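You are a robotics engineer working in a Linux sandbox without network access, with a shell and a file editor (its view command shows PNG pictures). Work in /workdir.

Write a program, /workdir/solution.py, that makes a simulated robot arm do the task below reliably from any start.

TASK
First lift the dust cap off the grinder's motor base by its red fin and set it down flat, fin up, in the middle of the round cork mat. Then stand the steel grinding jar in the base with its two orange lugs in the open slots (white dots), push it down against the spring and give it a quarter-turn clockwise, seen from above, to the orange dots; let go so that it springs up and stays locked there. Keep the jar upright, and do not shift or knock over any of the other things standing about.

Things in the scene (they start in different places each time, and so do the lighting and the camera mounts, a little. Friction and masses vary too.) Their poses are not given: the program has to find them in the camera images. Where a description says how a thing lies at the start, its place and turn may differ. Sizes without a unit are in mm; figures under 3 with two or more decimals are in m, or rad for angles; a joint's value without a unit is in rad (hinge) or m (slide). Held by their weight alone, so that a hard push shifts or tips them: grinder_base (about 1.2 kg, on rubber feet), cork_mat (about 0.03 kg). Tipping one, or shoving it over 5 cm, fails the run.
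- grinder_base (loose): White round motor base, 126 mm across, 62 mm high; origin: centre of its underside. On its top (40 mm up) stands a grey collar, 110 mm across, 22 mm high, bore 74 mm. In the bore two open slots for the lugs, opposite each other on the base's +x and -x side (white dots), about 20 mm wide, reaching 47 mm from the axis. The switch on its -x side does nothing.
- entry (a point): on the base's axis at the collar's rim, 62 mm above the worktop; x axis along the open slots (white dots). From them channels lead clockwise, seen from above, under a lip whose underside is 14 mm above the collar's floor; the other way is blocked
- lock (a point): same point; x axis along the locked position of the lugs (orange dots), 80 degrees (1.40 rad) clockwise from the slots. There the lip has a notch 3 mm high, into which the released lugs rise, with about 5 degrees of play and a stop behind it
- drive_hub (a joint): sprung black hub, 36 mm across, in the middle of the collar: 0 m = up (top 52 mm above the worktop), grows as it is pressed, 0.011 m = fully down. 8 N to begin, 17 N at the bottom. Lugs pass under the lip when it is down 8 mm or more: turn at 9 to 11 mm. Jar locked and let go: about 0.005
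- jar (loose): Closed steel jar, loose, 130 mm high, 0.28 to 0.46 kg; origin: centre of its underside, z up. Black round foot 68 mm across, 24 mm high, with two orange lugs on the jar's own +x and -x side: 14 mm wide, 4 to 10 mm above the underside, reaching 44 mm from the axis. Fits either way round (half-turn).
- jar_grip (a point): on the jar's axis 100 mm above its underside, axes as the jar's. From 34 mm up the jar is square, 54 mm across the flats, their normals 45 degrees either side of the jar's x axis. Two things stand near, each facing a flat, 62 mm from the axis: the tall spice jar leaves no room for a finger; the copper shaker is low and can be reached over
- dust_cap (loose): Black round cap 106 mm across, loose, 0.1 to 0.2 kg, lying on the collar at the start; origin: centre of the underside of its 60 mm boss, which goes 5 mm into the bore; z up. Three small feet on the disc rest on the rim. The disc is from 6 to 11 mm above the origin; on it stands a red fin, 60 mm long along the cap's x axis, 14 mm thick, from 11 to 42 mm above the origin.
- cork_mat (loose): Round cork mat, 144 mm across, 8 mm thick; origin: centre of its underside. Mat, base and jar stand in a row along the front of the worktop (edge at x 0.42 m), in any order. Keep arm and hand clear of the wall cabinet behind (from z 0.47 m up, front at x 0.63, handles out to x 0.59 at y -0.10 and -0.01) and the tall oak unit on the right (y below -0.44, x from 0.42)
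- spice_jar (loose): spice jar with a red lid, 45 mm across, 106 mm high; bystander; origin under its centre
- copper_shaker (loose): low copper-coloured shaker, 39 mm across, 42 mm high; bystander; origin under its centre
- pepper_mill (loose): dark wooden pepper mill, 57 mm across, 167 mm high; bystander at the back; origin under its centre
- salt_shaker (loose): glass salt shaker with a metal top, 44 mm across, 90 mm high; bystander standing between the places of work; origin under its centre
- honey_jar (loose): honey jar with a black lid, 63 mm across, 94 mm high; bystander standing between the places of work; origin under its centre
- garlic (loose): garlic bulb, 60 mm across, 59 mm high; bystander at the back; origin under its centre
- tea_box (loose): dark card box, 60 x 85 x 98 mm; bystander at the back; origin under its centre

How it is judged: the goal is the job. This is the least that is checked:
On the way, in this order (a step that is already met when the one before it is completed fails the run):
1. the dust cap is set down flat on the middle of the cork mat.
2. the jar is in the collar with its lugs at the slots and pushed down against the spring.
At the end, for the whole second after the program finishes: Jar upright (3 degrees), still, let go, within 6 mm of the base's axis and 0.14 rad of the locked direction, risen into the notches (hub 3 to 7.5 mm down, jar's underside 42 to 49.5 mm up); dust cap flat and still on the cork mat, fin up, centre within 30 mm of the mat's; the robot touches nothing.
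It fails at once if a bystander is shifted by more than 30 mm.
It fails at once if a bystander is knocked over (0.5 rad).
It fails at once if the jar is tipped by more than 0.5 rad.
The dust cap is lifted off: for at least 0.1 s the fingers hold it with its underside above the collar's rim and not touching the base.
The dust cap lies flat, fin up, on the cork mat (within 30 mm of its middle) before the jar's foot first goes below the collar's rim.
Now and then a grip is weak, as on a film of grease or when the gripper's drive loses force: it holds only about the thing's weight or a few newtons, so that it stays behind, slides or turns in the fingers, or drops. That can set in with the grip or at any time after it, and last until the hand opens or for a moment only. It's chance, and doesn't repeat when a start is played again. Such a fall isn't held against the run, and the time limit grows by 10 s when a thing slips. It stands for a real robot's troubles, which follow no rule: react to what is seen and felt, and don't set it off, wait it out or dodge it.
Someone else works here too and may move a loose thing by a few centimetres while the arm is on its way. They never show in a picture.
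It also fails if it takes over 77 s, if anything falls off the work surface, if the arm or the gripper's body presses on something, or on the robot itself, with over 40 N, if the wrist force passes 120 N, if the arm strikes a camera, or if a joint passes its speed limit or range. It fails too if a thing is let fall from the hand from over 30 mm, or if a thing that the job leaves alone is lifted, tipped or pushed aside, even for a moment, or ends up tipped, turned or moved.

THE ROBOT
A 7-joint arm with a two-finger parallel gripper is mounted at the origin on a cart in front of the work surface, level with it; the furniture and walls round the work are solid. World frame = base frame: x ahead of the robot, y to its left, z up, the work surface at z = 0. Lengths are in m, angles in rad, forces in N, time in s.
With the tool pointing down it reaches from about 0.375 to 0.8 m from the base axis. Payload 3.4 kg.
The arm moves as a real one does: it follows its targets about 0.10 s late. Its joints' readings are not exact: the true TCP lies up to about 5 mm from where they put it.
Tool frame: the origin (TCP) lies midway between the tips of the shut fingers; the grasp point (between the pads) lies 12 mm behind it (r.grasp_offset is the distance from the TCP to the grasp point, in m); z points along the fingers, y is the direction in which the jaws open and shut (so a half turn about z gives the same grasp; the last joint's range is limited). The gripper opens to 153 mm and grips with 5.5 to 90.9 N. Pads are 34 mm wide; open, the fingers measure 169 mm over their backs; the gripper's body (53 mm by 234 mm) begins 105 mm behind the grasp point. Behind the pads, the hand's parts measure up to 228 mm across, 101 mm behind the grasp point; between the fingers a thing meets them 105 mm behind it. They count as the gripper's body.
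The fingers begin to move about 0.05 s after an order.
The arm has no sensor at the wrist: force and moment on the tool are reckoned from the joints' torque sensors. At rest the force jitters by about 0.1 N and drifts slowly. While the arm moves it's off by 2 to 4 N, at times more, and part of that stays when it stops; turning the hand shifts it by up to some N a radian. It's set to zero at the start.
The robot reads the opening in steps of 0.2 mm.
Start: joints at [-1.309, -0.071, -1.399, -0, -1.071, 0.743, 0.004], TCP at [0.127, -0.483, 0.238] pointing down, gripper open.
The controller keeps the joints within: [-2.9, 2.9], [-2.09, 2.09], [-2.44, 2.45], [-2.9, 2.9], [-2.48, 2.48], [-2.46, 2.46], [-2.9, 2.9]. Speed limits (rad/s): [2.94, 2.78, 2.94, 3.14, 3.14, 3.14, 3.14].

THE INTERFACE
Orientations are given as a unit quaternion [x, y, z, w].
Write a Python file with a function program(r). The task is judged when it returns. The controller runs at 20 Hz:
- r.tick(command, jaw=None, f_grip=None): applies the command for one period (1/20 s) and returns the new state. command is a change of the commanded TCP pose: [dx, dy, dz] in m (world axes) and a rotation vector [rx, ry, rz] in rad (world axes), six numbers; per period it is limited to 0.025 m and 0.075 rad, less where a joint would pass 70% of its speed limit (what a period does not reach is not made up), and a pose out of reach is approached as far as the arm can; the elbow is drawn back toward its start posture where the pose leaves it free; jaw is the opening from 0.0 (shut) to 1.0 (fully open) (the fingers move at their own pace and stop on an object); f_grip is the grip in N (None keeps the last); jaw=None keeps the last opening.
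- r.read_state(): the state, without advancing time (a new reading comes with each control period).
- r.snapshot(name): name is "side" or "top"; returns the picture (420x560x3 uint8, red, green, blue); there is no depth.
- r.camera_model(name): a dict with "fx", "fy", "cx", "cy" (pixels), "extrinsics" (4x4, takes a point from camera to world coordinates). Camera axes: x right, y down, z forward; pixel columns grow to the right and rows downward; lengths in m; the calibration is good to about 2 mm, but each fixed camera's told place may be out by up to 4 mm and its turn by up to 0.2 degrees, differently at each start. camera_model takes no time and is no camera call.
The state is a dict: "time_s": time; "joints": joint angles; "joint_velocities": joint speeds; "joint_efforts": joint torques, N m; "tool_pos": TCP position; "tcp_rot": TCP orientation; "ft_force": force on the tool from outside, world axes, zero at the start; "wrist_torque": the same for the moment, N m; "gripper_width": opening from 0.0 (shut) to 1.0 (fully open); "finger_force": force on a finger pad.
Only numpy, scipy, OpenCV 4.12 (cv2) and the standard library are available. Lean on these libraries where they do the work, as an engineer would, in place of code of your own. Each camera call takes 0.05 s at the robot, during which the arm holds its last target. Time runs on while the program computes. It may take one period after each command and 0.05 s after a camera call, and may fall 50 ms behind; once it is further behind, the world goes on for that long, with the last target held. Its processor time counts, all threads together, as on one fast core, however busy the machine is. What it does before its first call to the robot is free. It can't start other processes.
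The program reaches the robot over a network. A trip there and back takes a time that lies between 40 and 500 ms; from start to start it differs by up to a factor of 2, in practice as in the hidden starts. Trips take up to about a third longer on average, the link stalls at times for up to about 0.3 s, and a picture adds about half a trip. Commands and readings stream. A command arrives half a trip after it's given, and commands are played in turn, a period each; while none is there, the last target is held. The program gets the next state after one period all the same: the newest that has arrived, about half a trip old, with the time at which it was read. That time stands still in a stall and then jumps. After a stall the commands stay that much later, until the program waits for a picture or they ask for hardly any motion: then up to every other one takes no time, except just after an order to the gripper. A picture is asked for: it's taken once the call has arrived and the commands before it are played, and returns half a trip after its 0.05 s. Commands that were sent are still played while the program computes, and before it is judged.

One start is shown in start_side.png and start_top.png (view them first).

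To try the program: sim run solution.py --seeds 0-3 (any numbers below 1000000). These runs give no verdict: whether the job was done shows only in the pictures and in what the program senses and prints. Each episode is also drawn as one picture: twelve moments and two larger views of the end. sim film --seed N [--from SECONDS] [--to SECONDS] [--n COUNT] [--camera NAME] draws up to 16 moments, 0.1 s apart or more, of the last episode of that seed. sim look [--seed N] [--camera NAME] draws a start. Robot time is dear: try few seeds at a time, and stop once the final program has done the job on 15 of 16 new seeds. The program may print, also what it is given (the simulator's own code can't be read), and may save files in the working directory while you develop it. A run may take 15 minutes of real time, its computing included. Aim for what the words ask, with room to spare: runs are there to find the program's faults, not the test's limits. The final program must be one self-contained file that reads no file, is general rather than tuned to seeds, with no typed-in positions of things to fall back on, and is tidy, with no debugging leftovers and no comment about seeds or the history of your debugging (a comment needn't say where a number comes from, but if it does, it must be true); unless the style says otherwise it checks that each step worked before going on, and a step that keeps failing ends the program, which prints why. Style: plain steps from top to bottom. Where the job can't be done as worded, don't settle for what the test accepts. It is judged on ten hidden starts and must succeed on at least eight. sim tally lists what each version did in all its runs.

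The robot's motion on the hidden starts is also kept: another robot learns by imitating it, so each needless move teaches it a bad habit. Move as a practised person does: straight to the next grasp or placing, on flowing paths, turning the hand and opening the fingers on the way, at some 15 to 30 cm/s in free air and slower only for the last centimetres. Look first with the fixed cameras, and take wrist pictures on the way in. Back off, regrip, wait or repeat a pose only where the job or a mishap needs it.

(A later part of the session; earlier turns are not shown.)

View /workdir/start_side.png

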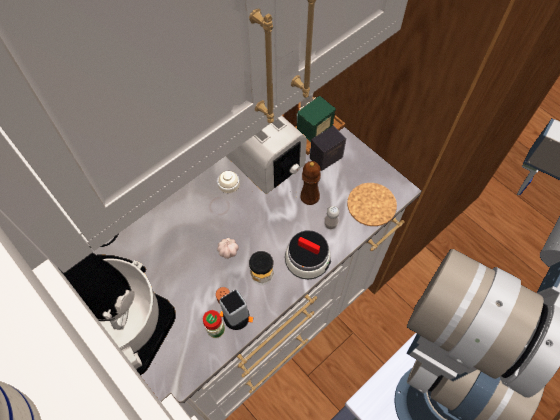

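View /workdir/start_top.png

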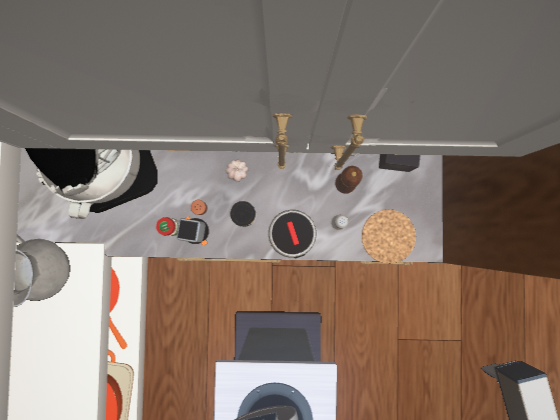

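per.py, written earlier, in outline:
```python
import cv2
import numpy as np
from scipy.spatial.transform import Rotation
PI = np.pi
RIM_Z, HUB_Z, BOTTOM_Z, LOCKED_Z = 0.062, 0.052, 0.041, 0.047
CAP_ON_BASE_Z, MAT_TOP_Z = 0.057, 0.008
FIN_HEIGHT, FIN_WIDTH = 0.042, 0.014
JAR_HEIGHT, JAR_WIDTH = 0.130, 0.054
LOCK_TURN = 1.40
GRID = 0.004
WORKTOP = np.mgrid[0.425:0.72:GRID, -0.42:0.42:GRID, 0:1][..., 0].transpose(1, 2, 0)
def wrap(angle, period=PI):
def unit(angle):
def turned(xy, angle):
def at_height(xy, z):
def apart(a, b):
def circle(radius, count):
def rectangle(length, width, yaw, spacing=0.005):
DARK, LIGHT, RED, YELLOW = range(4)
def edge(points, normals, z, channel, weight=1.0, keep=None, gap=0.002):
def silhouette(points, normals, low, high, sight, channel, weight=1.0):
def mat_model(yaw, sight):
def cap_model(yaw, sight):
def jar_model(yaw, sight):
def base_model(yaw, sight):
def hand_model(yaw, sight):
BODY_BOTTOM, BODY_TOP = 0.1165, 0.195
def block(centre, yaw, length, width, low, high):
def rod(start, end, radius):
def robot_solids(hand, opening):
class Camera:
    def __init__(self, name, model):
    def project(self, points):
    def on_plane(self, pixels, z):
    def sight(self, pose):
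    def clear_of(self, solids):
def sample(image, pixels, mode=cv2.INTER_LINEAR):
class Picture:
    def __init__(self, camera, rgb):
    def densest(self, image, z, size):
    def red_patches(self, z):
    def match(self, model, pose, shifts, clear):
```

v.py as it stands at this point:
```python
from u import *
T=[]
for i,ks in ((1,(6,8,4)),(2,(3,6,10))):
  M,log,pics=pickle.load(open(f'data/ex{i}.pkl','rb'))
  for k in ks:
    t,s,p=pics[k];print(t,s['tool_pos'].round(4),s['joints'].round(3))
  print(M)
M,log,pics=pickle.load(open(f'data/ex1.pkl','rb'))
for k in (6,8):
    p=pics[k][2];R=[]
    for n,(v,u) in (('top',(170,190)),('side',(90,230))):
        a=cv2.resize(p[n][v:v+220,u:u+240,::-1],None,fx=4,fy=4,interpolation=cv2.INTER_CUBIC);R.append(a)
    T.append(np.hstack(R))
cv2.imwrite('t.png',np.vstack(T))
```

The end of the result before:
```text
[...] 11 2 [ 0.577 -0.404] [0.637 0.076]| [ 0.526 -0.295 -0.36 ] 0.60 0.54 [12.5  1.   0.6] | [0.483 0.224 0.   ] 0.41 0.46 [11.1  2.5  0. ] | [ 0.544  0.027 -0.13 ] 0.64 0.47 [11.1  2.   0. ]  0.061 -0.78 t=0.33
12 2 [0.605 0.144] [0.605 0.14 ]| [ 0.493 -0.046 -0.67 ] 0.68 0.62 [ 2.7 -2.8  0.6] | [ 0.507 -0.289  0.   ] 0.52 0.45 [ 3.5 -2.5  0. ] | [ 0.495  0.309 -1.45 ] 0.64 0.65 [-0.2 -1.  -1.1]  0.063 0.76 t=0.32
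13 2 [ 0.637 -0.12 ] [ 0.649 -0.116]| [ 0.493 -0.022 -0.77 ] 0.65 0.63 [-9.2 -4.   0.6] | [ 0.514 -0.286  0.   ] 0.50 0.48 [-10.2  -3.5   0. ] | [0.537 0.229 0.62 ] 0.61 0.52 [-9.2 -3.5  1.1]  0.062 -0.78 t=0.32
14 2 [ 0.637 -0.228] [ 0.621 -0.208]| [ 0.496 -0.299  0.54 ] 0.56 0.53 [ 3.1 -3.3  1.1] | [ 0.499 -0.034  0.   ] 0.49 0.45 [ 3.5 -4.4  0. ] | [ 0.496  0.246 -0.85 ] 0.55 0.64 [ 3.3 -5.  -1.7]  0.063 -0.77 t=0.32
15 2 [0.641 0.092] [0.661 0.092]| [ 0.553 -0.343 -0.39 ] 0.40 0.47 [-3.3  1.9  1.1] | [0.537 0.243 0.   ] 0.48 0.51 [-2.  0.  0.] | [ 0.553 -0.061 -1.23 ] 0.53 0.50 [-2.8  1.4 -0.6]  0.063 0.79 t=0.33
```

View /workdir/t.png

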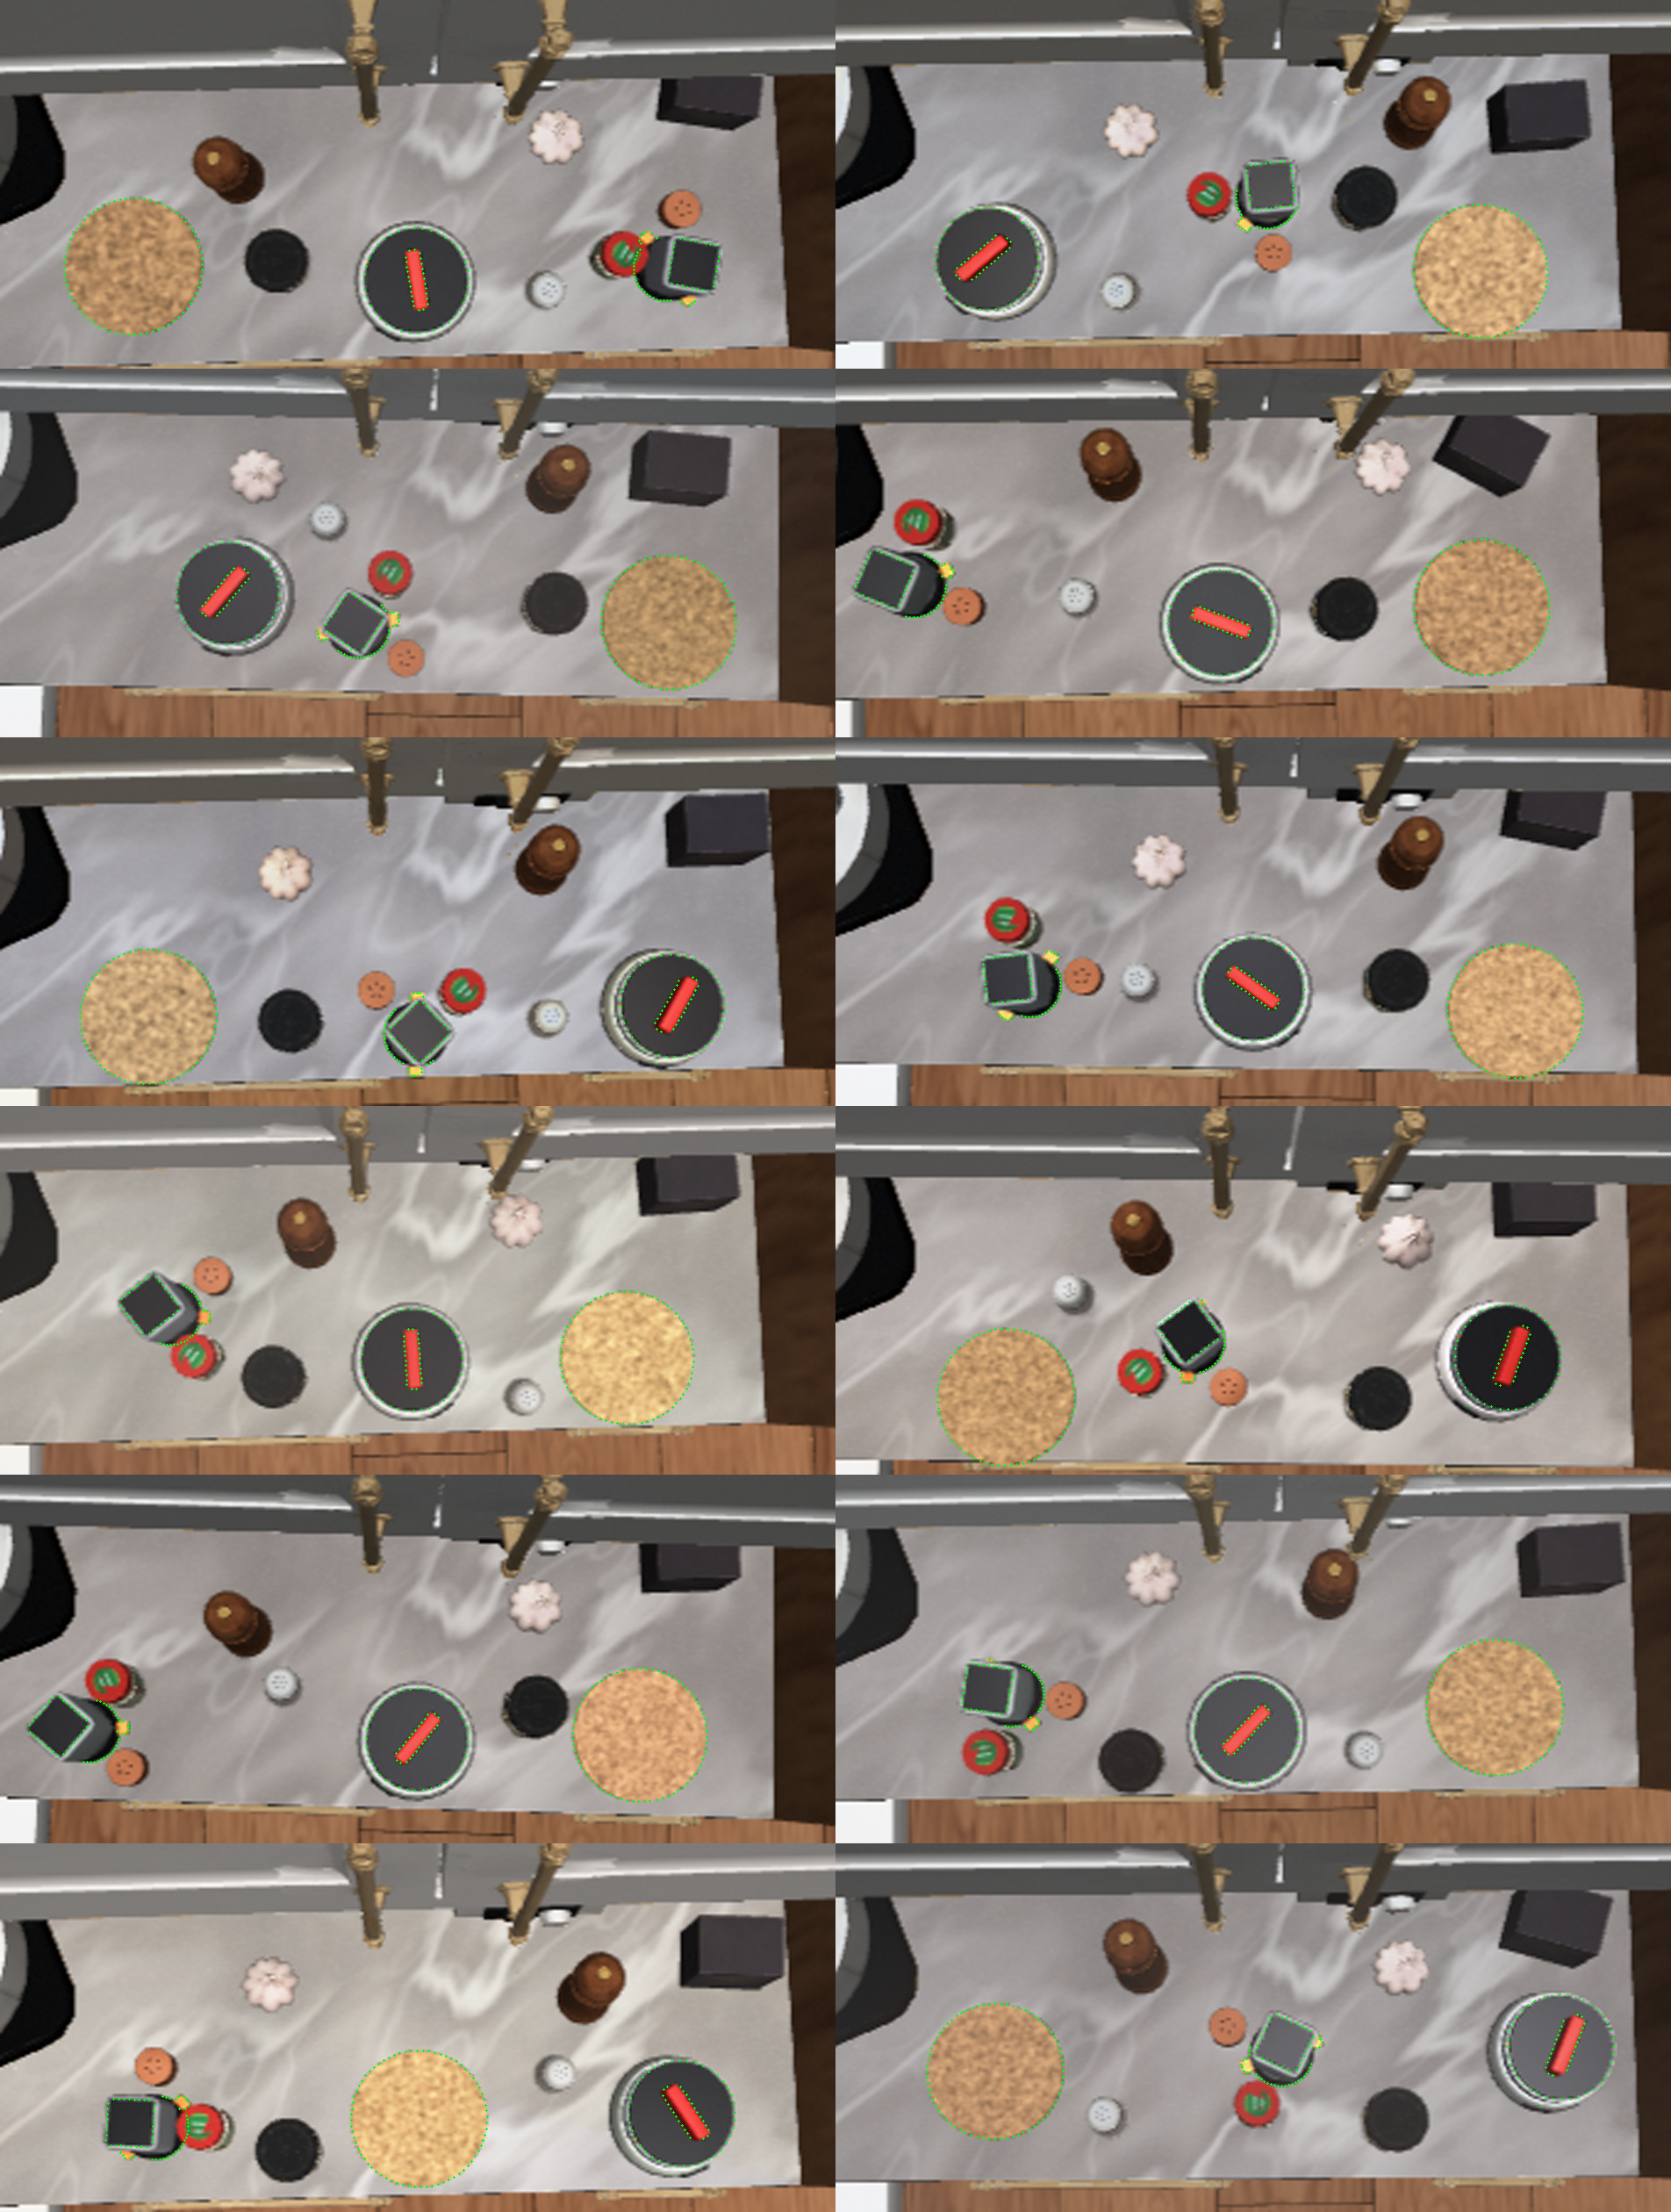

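```bash
cd /workdir; python3 - <<'E'
s=open('ex.py').read()
s=s[:s.index("    a=fin[2]")]+'''    go([.36,-.24,.23,.2],jaw=.4,w=0)
    for z in (.17,):
      go([.53,-.29,z,.2]);f0=log[-1][1]['ft_force'].copy()
      for i in range(130):
        cmd[1]-=.0006; s=r.tick([0,-.0006,0,0,0,0])
        if np.linalg.norm(s['ft_force']-f0)>9:break
      print(i,s['tool_pos'],s['ft_force']-f0,s['wrist_torque'],s['joints'])
'''
open('ex2.py','w').write(s)
E
sim run ex2.py --seeds 15
cat > t2.py <<'E'
import per
from per import *
import pickle,time
np.set_printoptions(precision=3,suppress=True,linewidth=200)
T=[]
for i in (1,2):
    M,log,pics=pickle.load(open(f'data/ex{i}.pkl','rb'))
    for t,s,p in pics[1:]:
        y=Rotation.from_quat(s['tcp_rot']).as_matrix()[:,1];h=np.r_[s['tool_pos'],np.arctan2(y[1],y[0])]
        o=f'{t:8}';ims=[]
        for n in M:
            P=Picture(Camera(n,M[n]),p[n]);so=robot_solids(h,s['gripper_width']*.153)
            q,ql=P.fit(hand_model,h,.015,0,so[3:]);o+=f'| {((q-h)[:2]*1e3).round(1)} {ql:.2f}'
            if n=='side' and t in('grip','lift','overmat','low'):
                c,ql=P.fit(cap_model,h-[0,0,.019,PI/2],.015,0,so);o+=f' cap {((c-h)[:2]*1e3).round(1)} {ql:.2f}'
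            if t in('lift','overmat','jar'):
                b,ql=P.fit(base_model,[*pics[3][1]['tool_pos'][:2],0,0],.03,PI/2,so);o+=f' base {b} {ql:.2f}'
            im=cv2.resize(p[n][60:340,150:450,::-1],None,fx=2,fy=2,interpolation=cv2.INTER_CUBIC)
            f=lambda X:((P.camera.project(X)-[150,60]+.5)*2-.5).round().astype(np.int32)
            for x in so: cv2.polylines(im,[cv2.convexHull(f(x))],1,(0,255,255))
            pr=hand_model(q[3],P.camera.sight(q))
            for u in f((pr[:,:3]+pr[:,3:6])/2+q[:3]):cv2.circle(im,tuple(u),1,(0,0,255),-1)
            if t in('hover','overmat','jar'):T.append(im)
        print(o)
cv2.imwrite('t.png',np.vstack([np.hstack(T[k:k+6:2]) for k in (1,7,6)]))
E
python3 t2.py
```

View /workdir/t.png

```text
seed 15: stopped at 5.79 s: the arm or the gripper's body pressed on something with over 40 N (arm wrist1 on oak_unit_right_c1) (5.79 s)
  peaks (forces smoothed over 0.04 s; joint_speed as a share of its limit): {'wrist_N': 1.24, 'joint_speed': 0.25}
  printed:
    [(array([ 0.55384813, -0.34262621]), array([0.00416316, 0.01709251]), np.float64(2.7477757914424985), 132), (array([ 0.49721305, -0.03453865]), array([0.01179372, 0.01332073]), np.float64(-3.064210405639408), 150)] (array([0.53625404, 0.24261814]), array([0.0353009 , 0.03571651]), np.float64(2.290922463811756), 2240)
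    2.125 [ 0.36 -0.24  0.23  0.2 ] [-0.0064 -0.0054  0.0007] [-0.9  1.2  2.4] 61.18899280575538 0.0 [-0.6  -0.27 -1.58  0.   -1.17  0.67  0.76]
    3.3917 [ 0.53 -0.29  0.17  0.2 ] [-0.0004 -0.0011 -0.0008] [-0.3  0.5  0.7] 61.18899280575538 0.0 [-0.5   0.24 -1.24  0.   -0.91  0.76  0.87]
seed 15 drawn, picture: /workdir/pics/film_19_15.png
1 run
via     | [3.1 3.6] 0.58| [ 7.5 -5. ] 0.16
high    | [ 3.  -1.1] 0.46| [  4.2 -11.1] 0.15
hover   | [ 2.2 -0.6] 0.45| [  1.7 -15. ] 0.15
grip    | [1.9 0.1] 0.46| [  3.4 -10.8] 0.19 cap [ 2.7 -7.7] 0.45
lift    | [ 3.2 -1.3] 0.45 base [ 0.511 -0.303  0.    -0.1  ] 0.44| [  3.3 -10. ] 0.16 cap [ 0.8 -6.4] 0.38 base [ 0.51  -0.312  0.    -0.15 ] 0.46
overmat | [-1.   3.3] 0.43 base [ 0.508 -0.303  0.    -0.14 ] 0.50| [ 4.8 -7.8] 0.29 cap [ 3.9 -5.5] 0.48 base [ 0.51  -0.311  0.    -0.16 ] 0.58
low     | [-0.8  3.8] 0.30| [12.8 -8.7] 0.31 cap [ 6.  -5.2] 0.45
rel     | [-1.   3.1] 0.28| [12.5 -8.8] 0.32
up      | [-1.1  3.3] 0.42| [ 4.2 -8.5] 0.32
jar     | [1.  5.5] 0.39 base [ 0.508 -0.303  0.    -0.15 ] 0.55| [17.2 -5.2] 0.36 base [ 0.511 -0.312  0.    -0.15 ] 0.61
via     | [ 5.6 -0.5] 0.56| [ 19.2 -13.4] 0.33
high    | [5.6 0.8] 0.39| [9.2 0.3] 0.32
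hover   | [6.7 1. ] 0.33| [11.1  0. ] 0.32
grip    | [5.6 0.8] 0.29| [9.2 0.3] 0.28 cap [1.7 4.5] 0.45
lift    | [5.6 1.4] 0.40 base [0.519 0.003 0.    0.56 ] 0.05| [8. 0.] 0.30 cap [0.8 5.5] 0.42 base [ 0.505 -0.025  0.    -0.72 ] 0.53
overmat | [6.7 2.5] 0.42 base [ 0.504 -0.031  0.    -0.71 ] 0.50| [9.4 4.1] 0.26 cap [1.5 5.5] 0.50 base [ 0.49  -0.004  0.     1.19 ] 0.39
low     | [7.7 2. ] 0.39| [17.6  3. ] 0.35 cap [2.3 6.3] 0.47
rel     | [7.3 1.2] 0.38| [17.1  2.8] 0.34
up      | [7.2 1.5] 0.43| [8.6 1.8] 0.31
jar     | [ 4.8 -3.1] 0.40 base [ 0.504 -0.031  0.    -0.71 ] 0.49| [ 8.3 -0.6] 0.15 base [ 0.505 -0.025  0.    -0.71 ] 0.58
```

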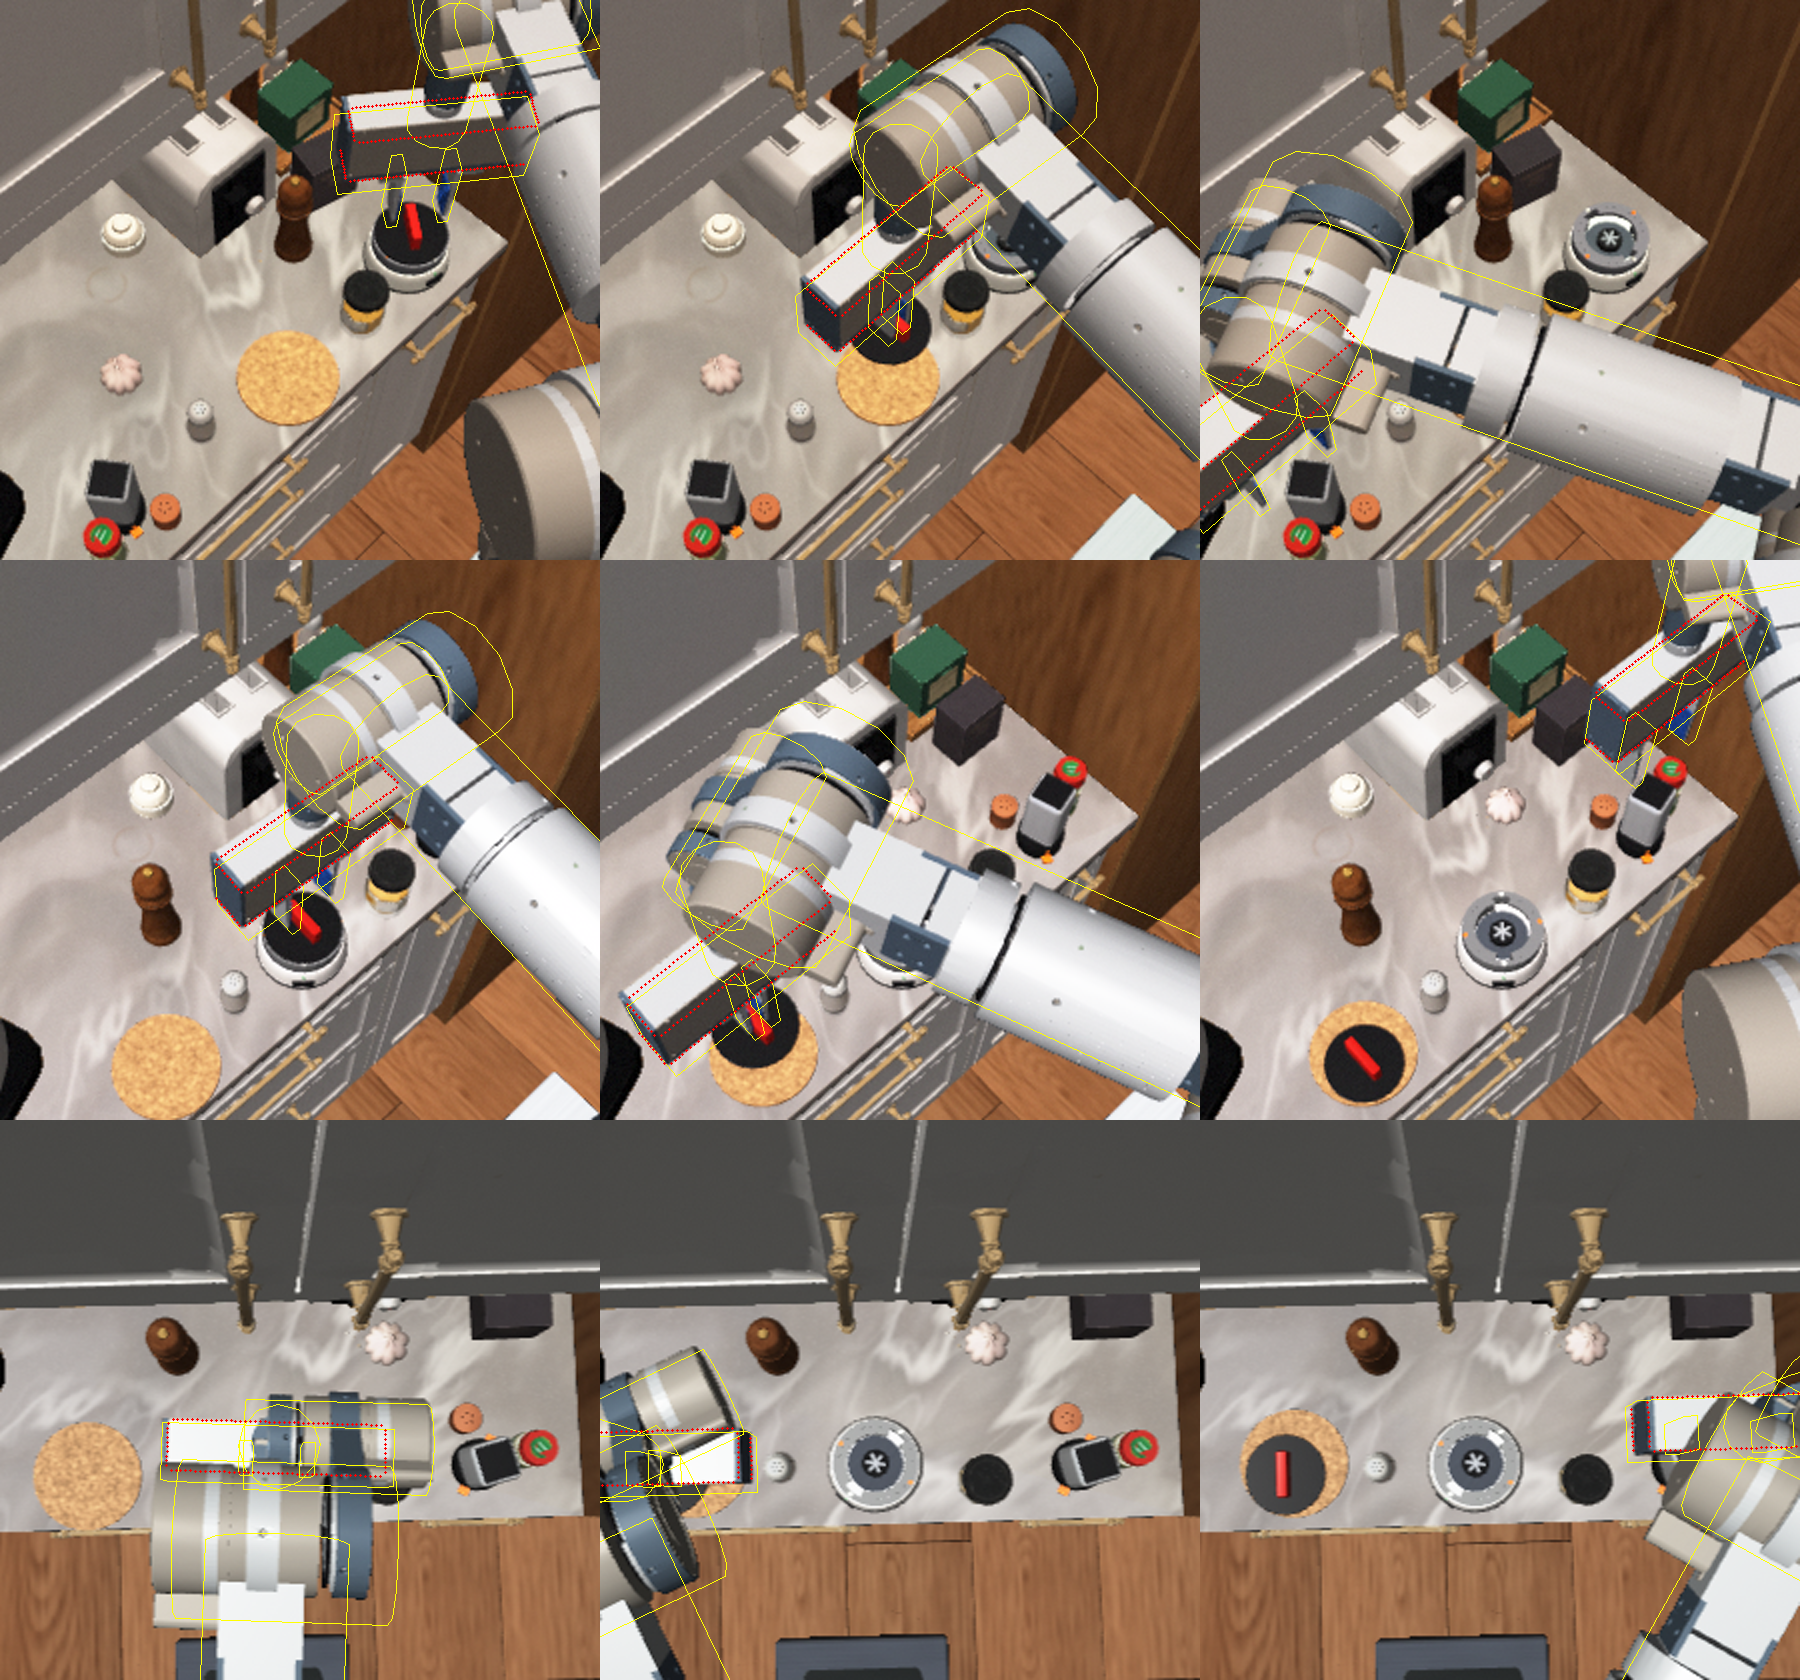

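```bash
cd /workdir; cat > t3.py <<'E'
from per import *
import pickle
from scipy.optimize import minimize
np.set_printoptions(precision=4,suppress=True,linewidth=200)
D=[]
for i in (1,2):
    M,log,pics=pickle.load(open(f'data/ex{i}.pkl','rb'))
    for t,s,p in pics[2:]:
        if t in('up','rel','high'):continue
        y=Rotation.from_quat(s['tcp_rot']).as_matrix()[:,1];h=np.r_[s['tool_pos'],np.arctan2(y[1],y[0])]
        for n in M: D.append((t,n,Picture(Camera(n,M[n]),p[n]),h,robot_solids(h,0)[3:]))
def mk(L,W,top,bot,L2):
    def m(yaw,sight):
        a,n=rectangle(L,W,yaw);b,nb=rectangle(L2,W,yaw)
        return np.vstack([edge(a,n,top,LIGHT),edge(b,nb,bot,DARK,keep=nb@sight>.1)])
    return m
def f(x): return -np.mean([P.fit(mk(*x),h,.012,0,so)[1] for t,n,P,h,so in D])
x=np.array([.226,.053,.205,.125,.234])
for it in range(2):
  for k,vals in((3,np.arange(.105,.14,.002)),(1,np.arange(.048,.058,.001)),(4,np.arange(.226,.244,.002))):
    sc=[]
    for v in vals: x[k]=v;sc.append(f(x))
    x[k]=vals[np.argmin(sc)];print(x,min(sc))
for t,n,P,h,so in D:
    q,ql=P.fit(mk(*x),h,.012,0,so);print(t,n,((q-h)[:2]*1e3).round(1),round(ql,2),P.camera.sight(h+[0,0,.16,0]).round(2),end='\n' if n=='side' else '   ')
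E
OMP_NUM_THREADS=1 OPENBLAS_NUM_THREADS=1 python3 t3.py
```

```text
[0.226 0.053 0.205 0.105 0.234] -0.4421618
[0.226 0.054 0.205 0.105 0.234] -0.44259563
[0.226 0.054 0.205 0.105 0.24 ] -0.45515683
[0.226 0.054 0.205 0.105 0.24 ] -0.45515683
[0.226 0.054 0.205 0.105 0.24 ] -0.45515683
[0.226 0.054 0.205 0.105 0.24 ] -0.45515683
hover top [-1.  -3.3] 0.52 [-0.04  0.26]   hover side [ 13.3 -16.4] 0.38 [-0.39  0.68]
grip top [-1.4 -3.1] 0.53 [-0.04  0.25]   grip side [ 11.7 -15.7] 0.4 [-0.38  0.65]
lift top [-1.4 -2.8] 0.54 [-0.04  0.27]   lift side [ 11.7 -15.9] 0.37 [-0.41  0.71]
overmat top [-1.9  2.3] 0.44 [-0.02  0.02]   overmat side [  9.4 -14.1] 0.51 [-0.39  0.45]
low top [-1.9  3. ] 0.3 [-0.02  0.02]   low side [  8.9 -13.1] 0.45 [-0.35  0.4 ]
jar top [ 0.8 10.2] 0.51 [-0.05 -0.26]   jar side [11.9 -6.5] 0.46 [-0.42  0.15]
hover top [5.6 0. ] 0.32 [-0.05  0.01]   hover side [15.7 -4.7] 0.53 [-0.39  0.42]
grip top [4.4 0.3] 0.29 [-0.04  0.01]   grip side [13.3 -4.2] 0.5 [-0.37  0.4 ]
lift top [4.2 0. ] 0.39 [-0.05  0.01]   lift side [13.3 -4.7] 0.55 [-0.4   0.44]
overmat top [6.7 6.7] 0.56 [-0.04 -0.22]   overmat side [14.1 -0.5] 0.52 [-0.4   0.19]
low top [6.9 6.5] 0.48 [-0.04 -0.2 ]   low side [14.4  1.2] 0.47 [-0.35  0.17]
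jar top [ 4.  -8.3] 0.42 [-0.06  0.27]   jar side [ 13.8 -10.2] 0.46 [-0.42  0.72]
```

```bash
cd /workdir; sed -i 's/\.205,\.125,/.177,.1165,/; s/(3,np.arange(.105,.14,.002))/(2,np.arange(.165,.192,.0015)),(0,np.arange(.22,.236,.002))/' t3.py; OMP_NUM_THREADS=1 OPENBLAS_NUM_THREADS=1 python3 t3.py
```

```text
[0.226  0.053  0.1905 0.1165 0.234 ] -0.31165937
[0.22   0.053  0.1905 0.1165 0.234 ] -0.32311878
[0.22   0.054  0.1905 0.1165 0.234 ] -0.32323563
[0.22   0.054  0.1905 0.1165 0.238 ] -0.32711357
[0.22   0.054  0.1905 0.1165 0.238 ] -0.32711357
[0.222  0.054  0.1905 0.1165 0.238 ] -0.32761464
[0.222  0.054  0.1905 0.1165 0.238 ] -0.32761464
[0.222  0.054  0.1905 0.1165 0.238 ] -0.32761464
hover top [ 1.9 -4. ] 0.46 [-0.04  0.26]   hover side [  2.3 -15.9] 0.16 [-0.39  0.68]
grip top [ 0.6 -2.7] 0.47 [-0.04  0.25]   grip side [  1.4 -14.3] 0.19 [-0.38  0.65]
lift top [ 1.9 -4.2] 0.46 [-0.04  0.27]   lift side [  0.9 -13.4] 0.15 [-0.41  0.71]
overmat top [-1.5  5.5] 0.43 [-0.02  0.02]   overmat side [  5.2 -10.5] 0.32 [-0.39  0.45]
low top [-1.4  6. ] 0.3 [-0.02  0.02]   low side [14.6 -9.8] 0.33 [-0.35  0.4 ]
jar top [1.9 8.6] 0.4 [-0.05 -0.26]   jar side [ 7.4 -6. ] 0.25 [-0.42  0.15]
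hover top [6.7 3.3] 0.33 [-0.05  0.01]   hover side [11.7 -1.1] 0.34 [-0.39  0.42]
grip top [5.6 3. ] 0.29 [-0.04  0.01]   grip side [9.7 0. ] 0.3 [-0.37  0.4 ]
lift top [5.6 3.8] 0.4 [-0.05  0.01]   lift side [ 8.6 -0.3] 0.32 [-0.4   0.44]
overmat top [7.7 4.5] 0.42 [-0.04 -0.22]   overmat side [10.2  1. ] 0.31 [-0.4   0.19]
low top [7.7 4.2] 0.38 [-0.04 -0.2 ]   low side [11.3  2.3] 0.28 [-0.35  0.17]
jar top [ 5.2 -6.9] 0.41 [-0.06  0.27]   jar side [ 9.  -1.9] 0.15 [-0.42  0.72]
```

```bash
cd /workdir; cat > t4.py <<'E'
from per import *
import pickle
T=[]
for i,ks,e in ((1,(3,6),(.0025,-.007)),(2,(3,6),(.007,.005))):
    M,log,pics=pickle.load(open(f'data/ex{i}.pkl','rb'))
    for k in ks:
        t,s,p=pics[k]
        y=Rotation.from_quat(s['tcp_rot']).as_matrix()[:,1];a=np.arctan2(y[1],y[0]);c=Camera('side',M['side'])
        Z,U=np.meshgrid(np.arange(.32,-.02,-.0005),np.arange(.2,-.2,-.0005),indexing='ij')
        P=np.dstack([U[...,None]*unit(a)+.0265*unit(a+PI/2)+e,Z])+s['tool_pos']
        im=sample(p['side'][...,::-1].copy(),c.project(P),cv2.INTER_CUBIC)
        for z in (0,.1,.1165,.15,.2):cv2.line(im,(0,int((.32-z)/.0005)),(800,int((.32-z)/.0005)),(0,255,0))
        for u in(.117,0,-.117):cv2.line(im,(int((.2-u)/.0005),0),(int((.2-u)/.0005),700),(0,255,0))
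        T.append(im)
cv2.imwrite('t.png',np.vstack([np.hstack(T[:2]),np.hstack(T[2:])]))
E
python3 t4.py
```

View /workdir/t.png

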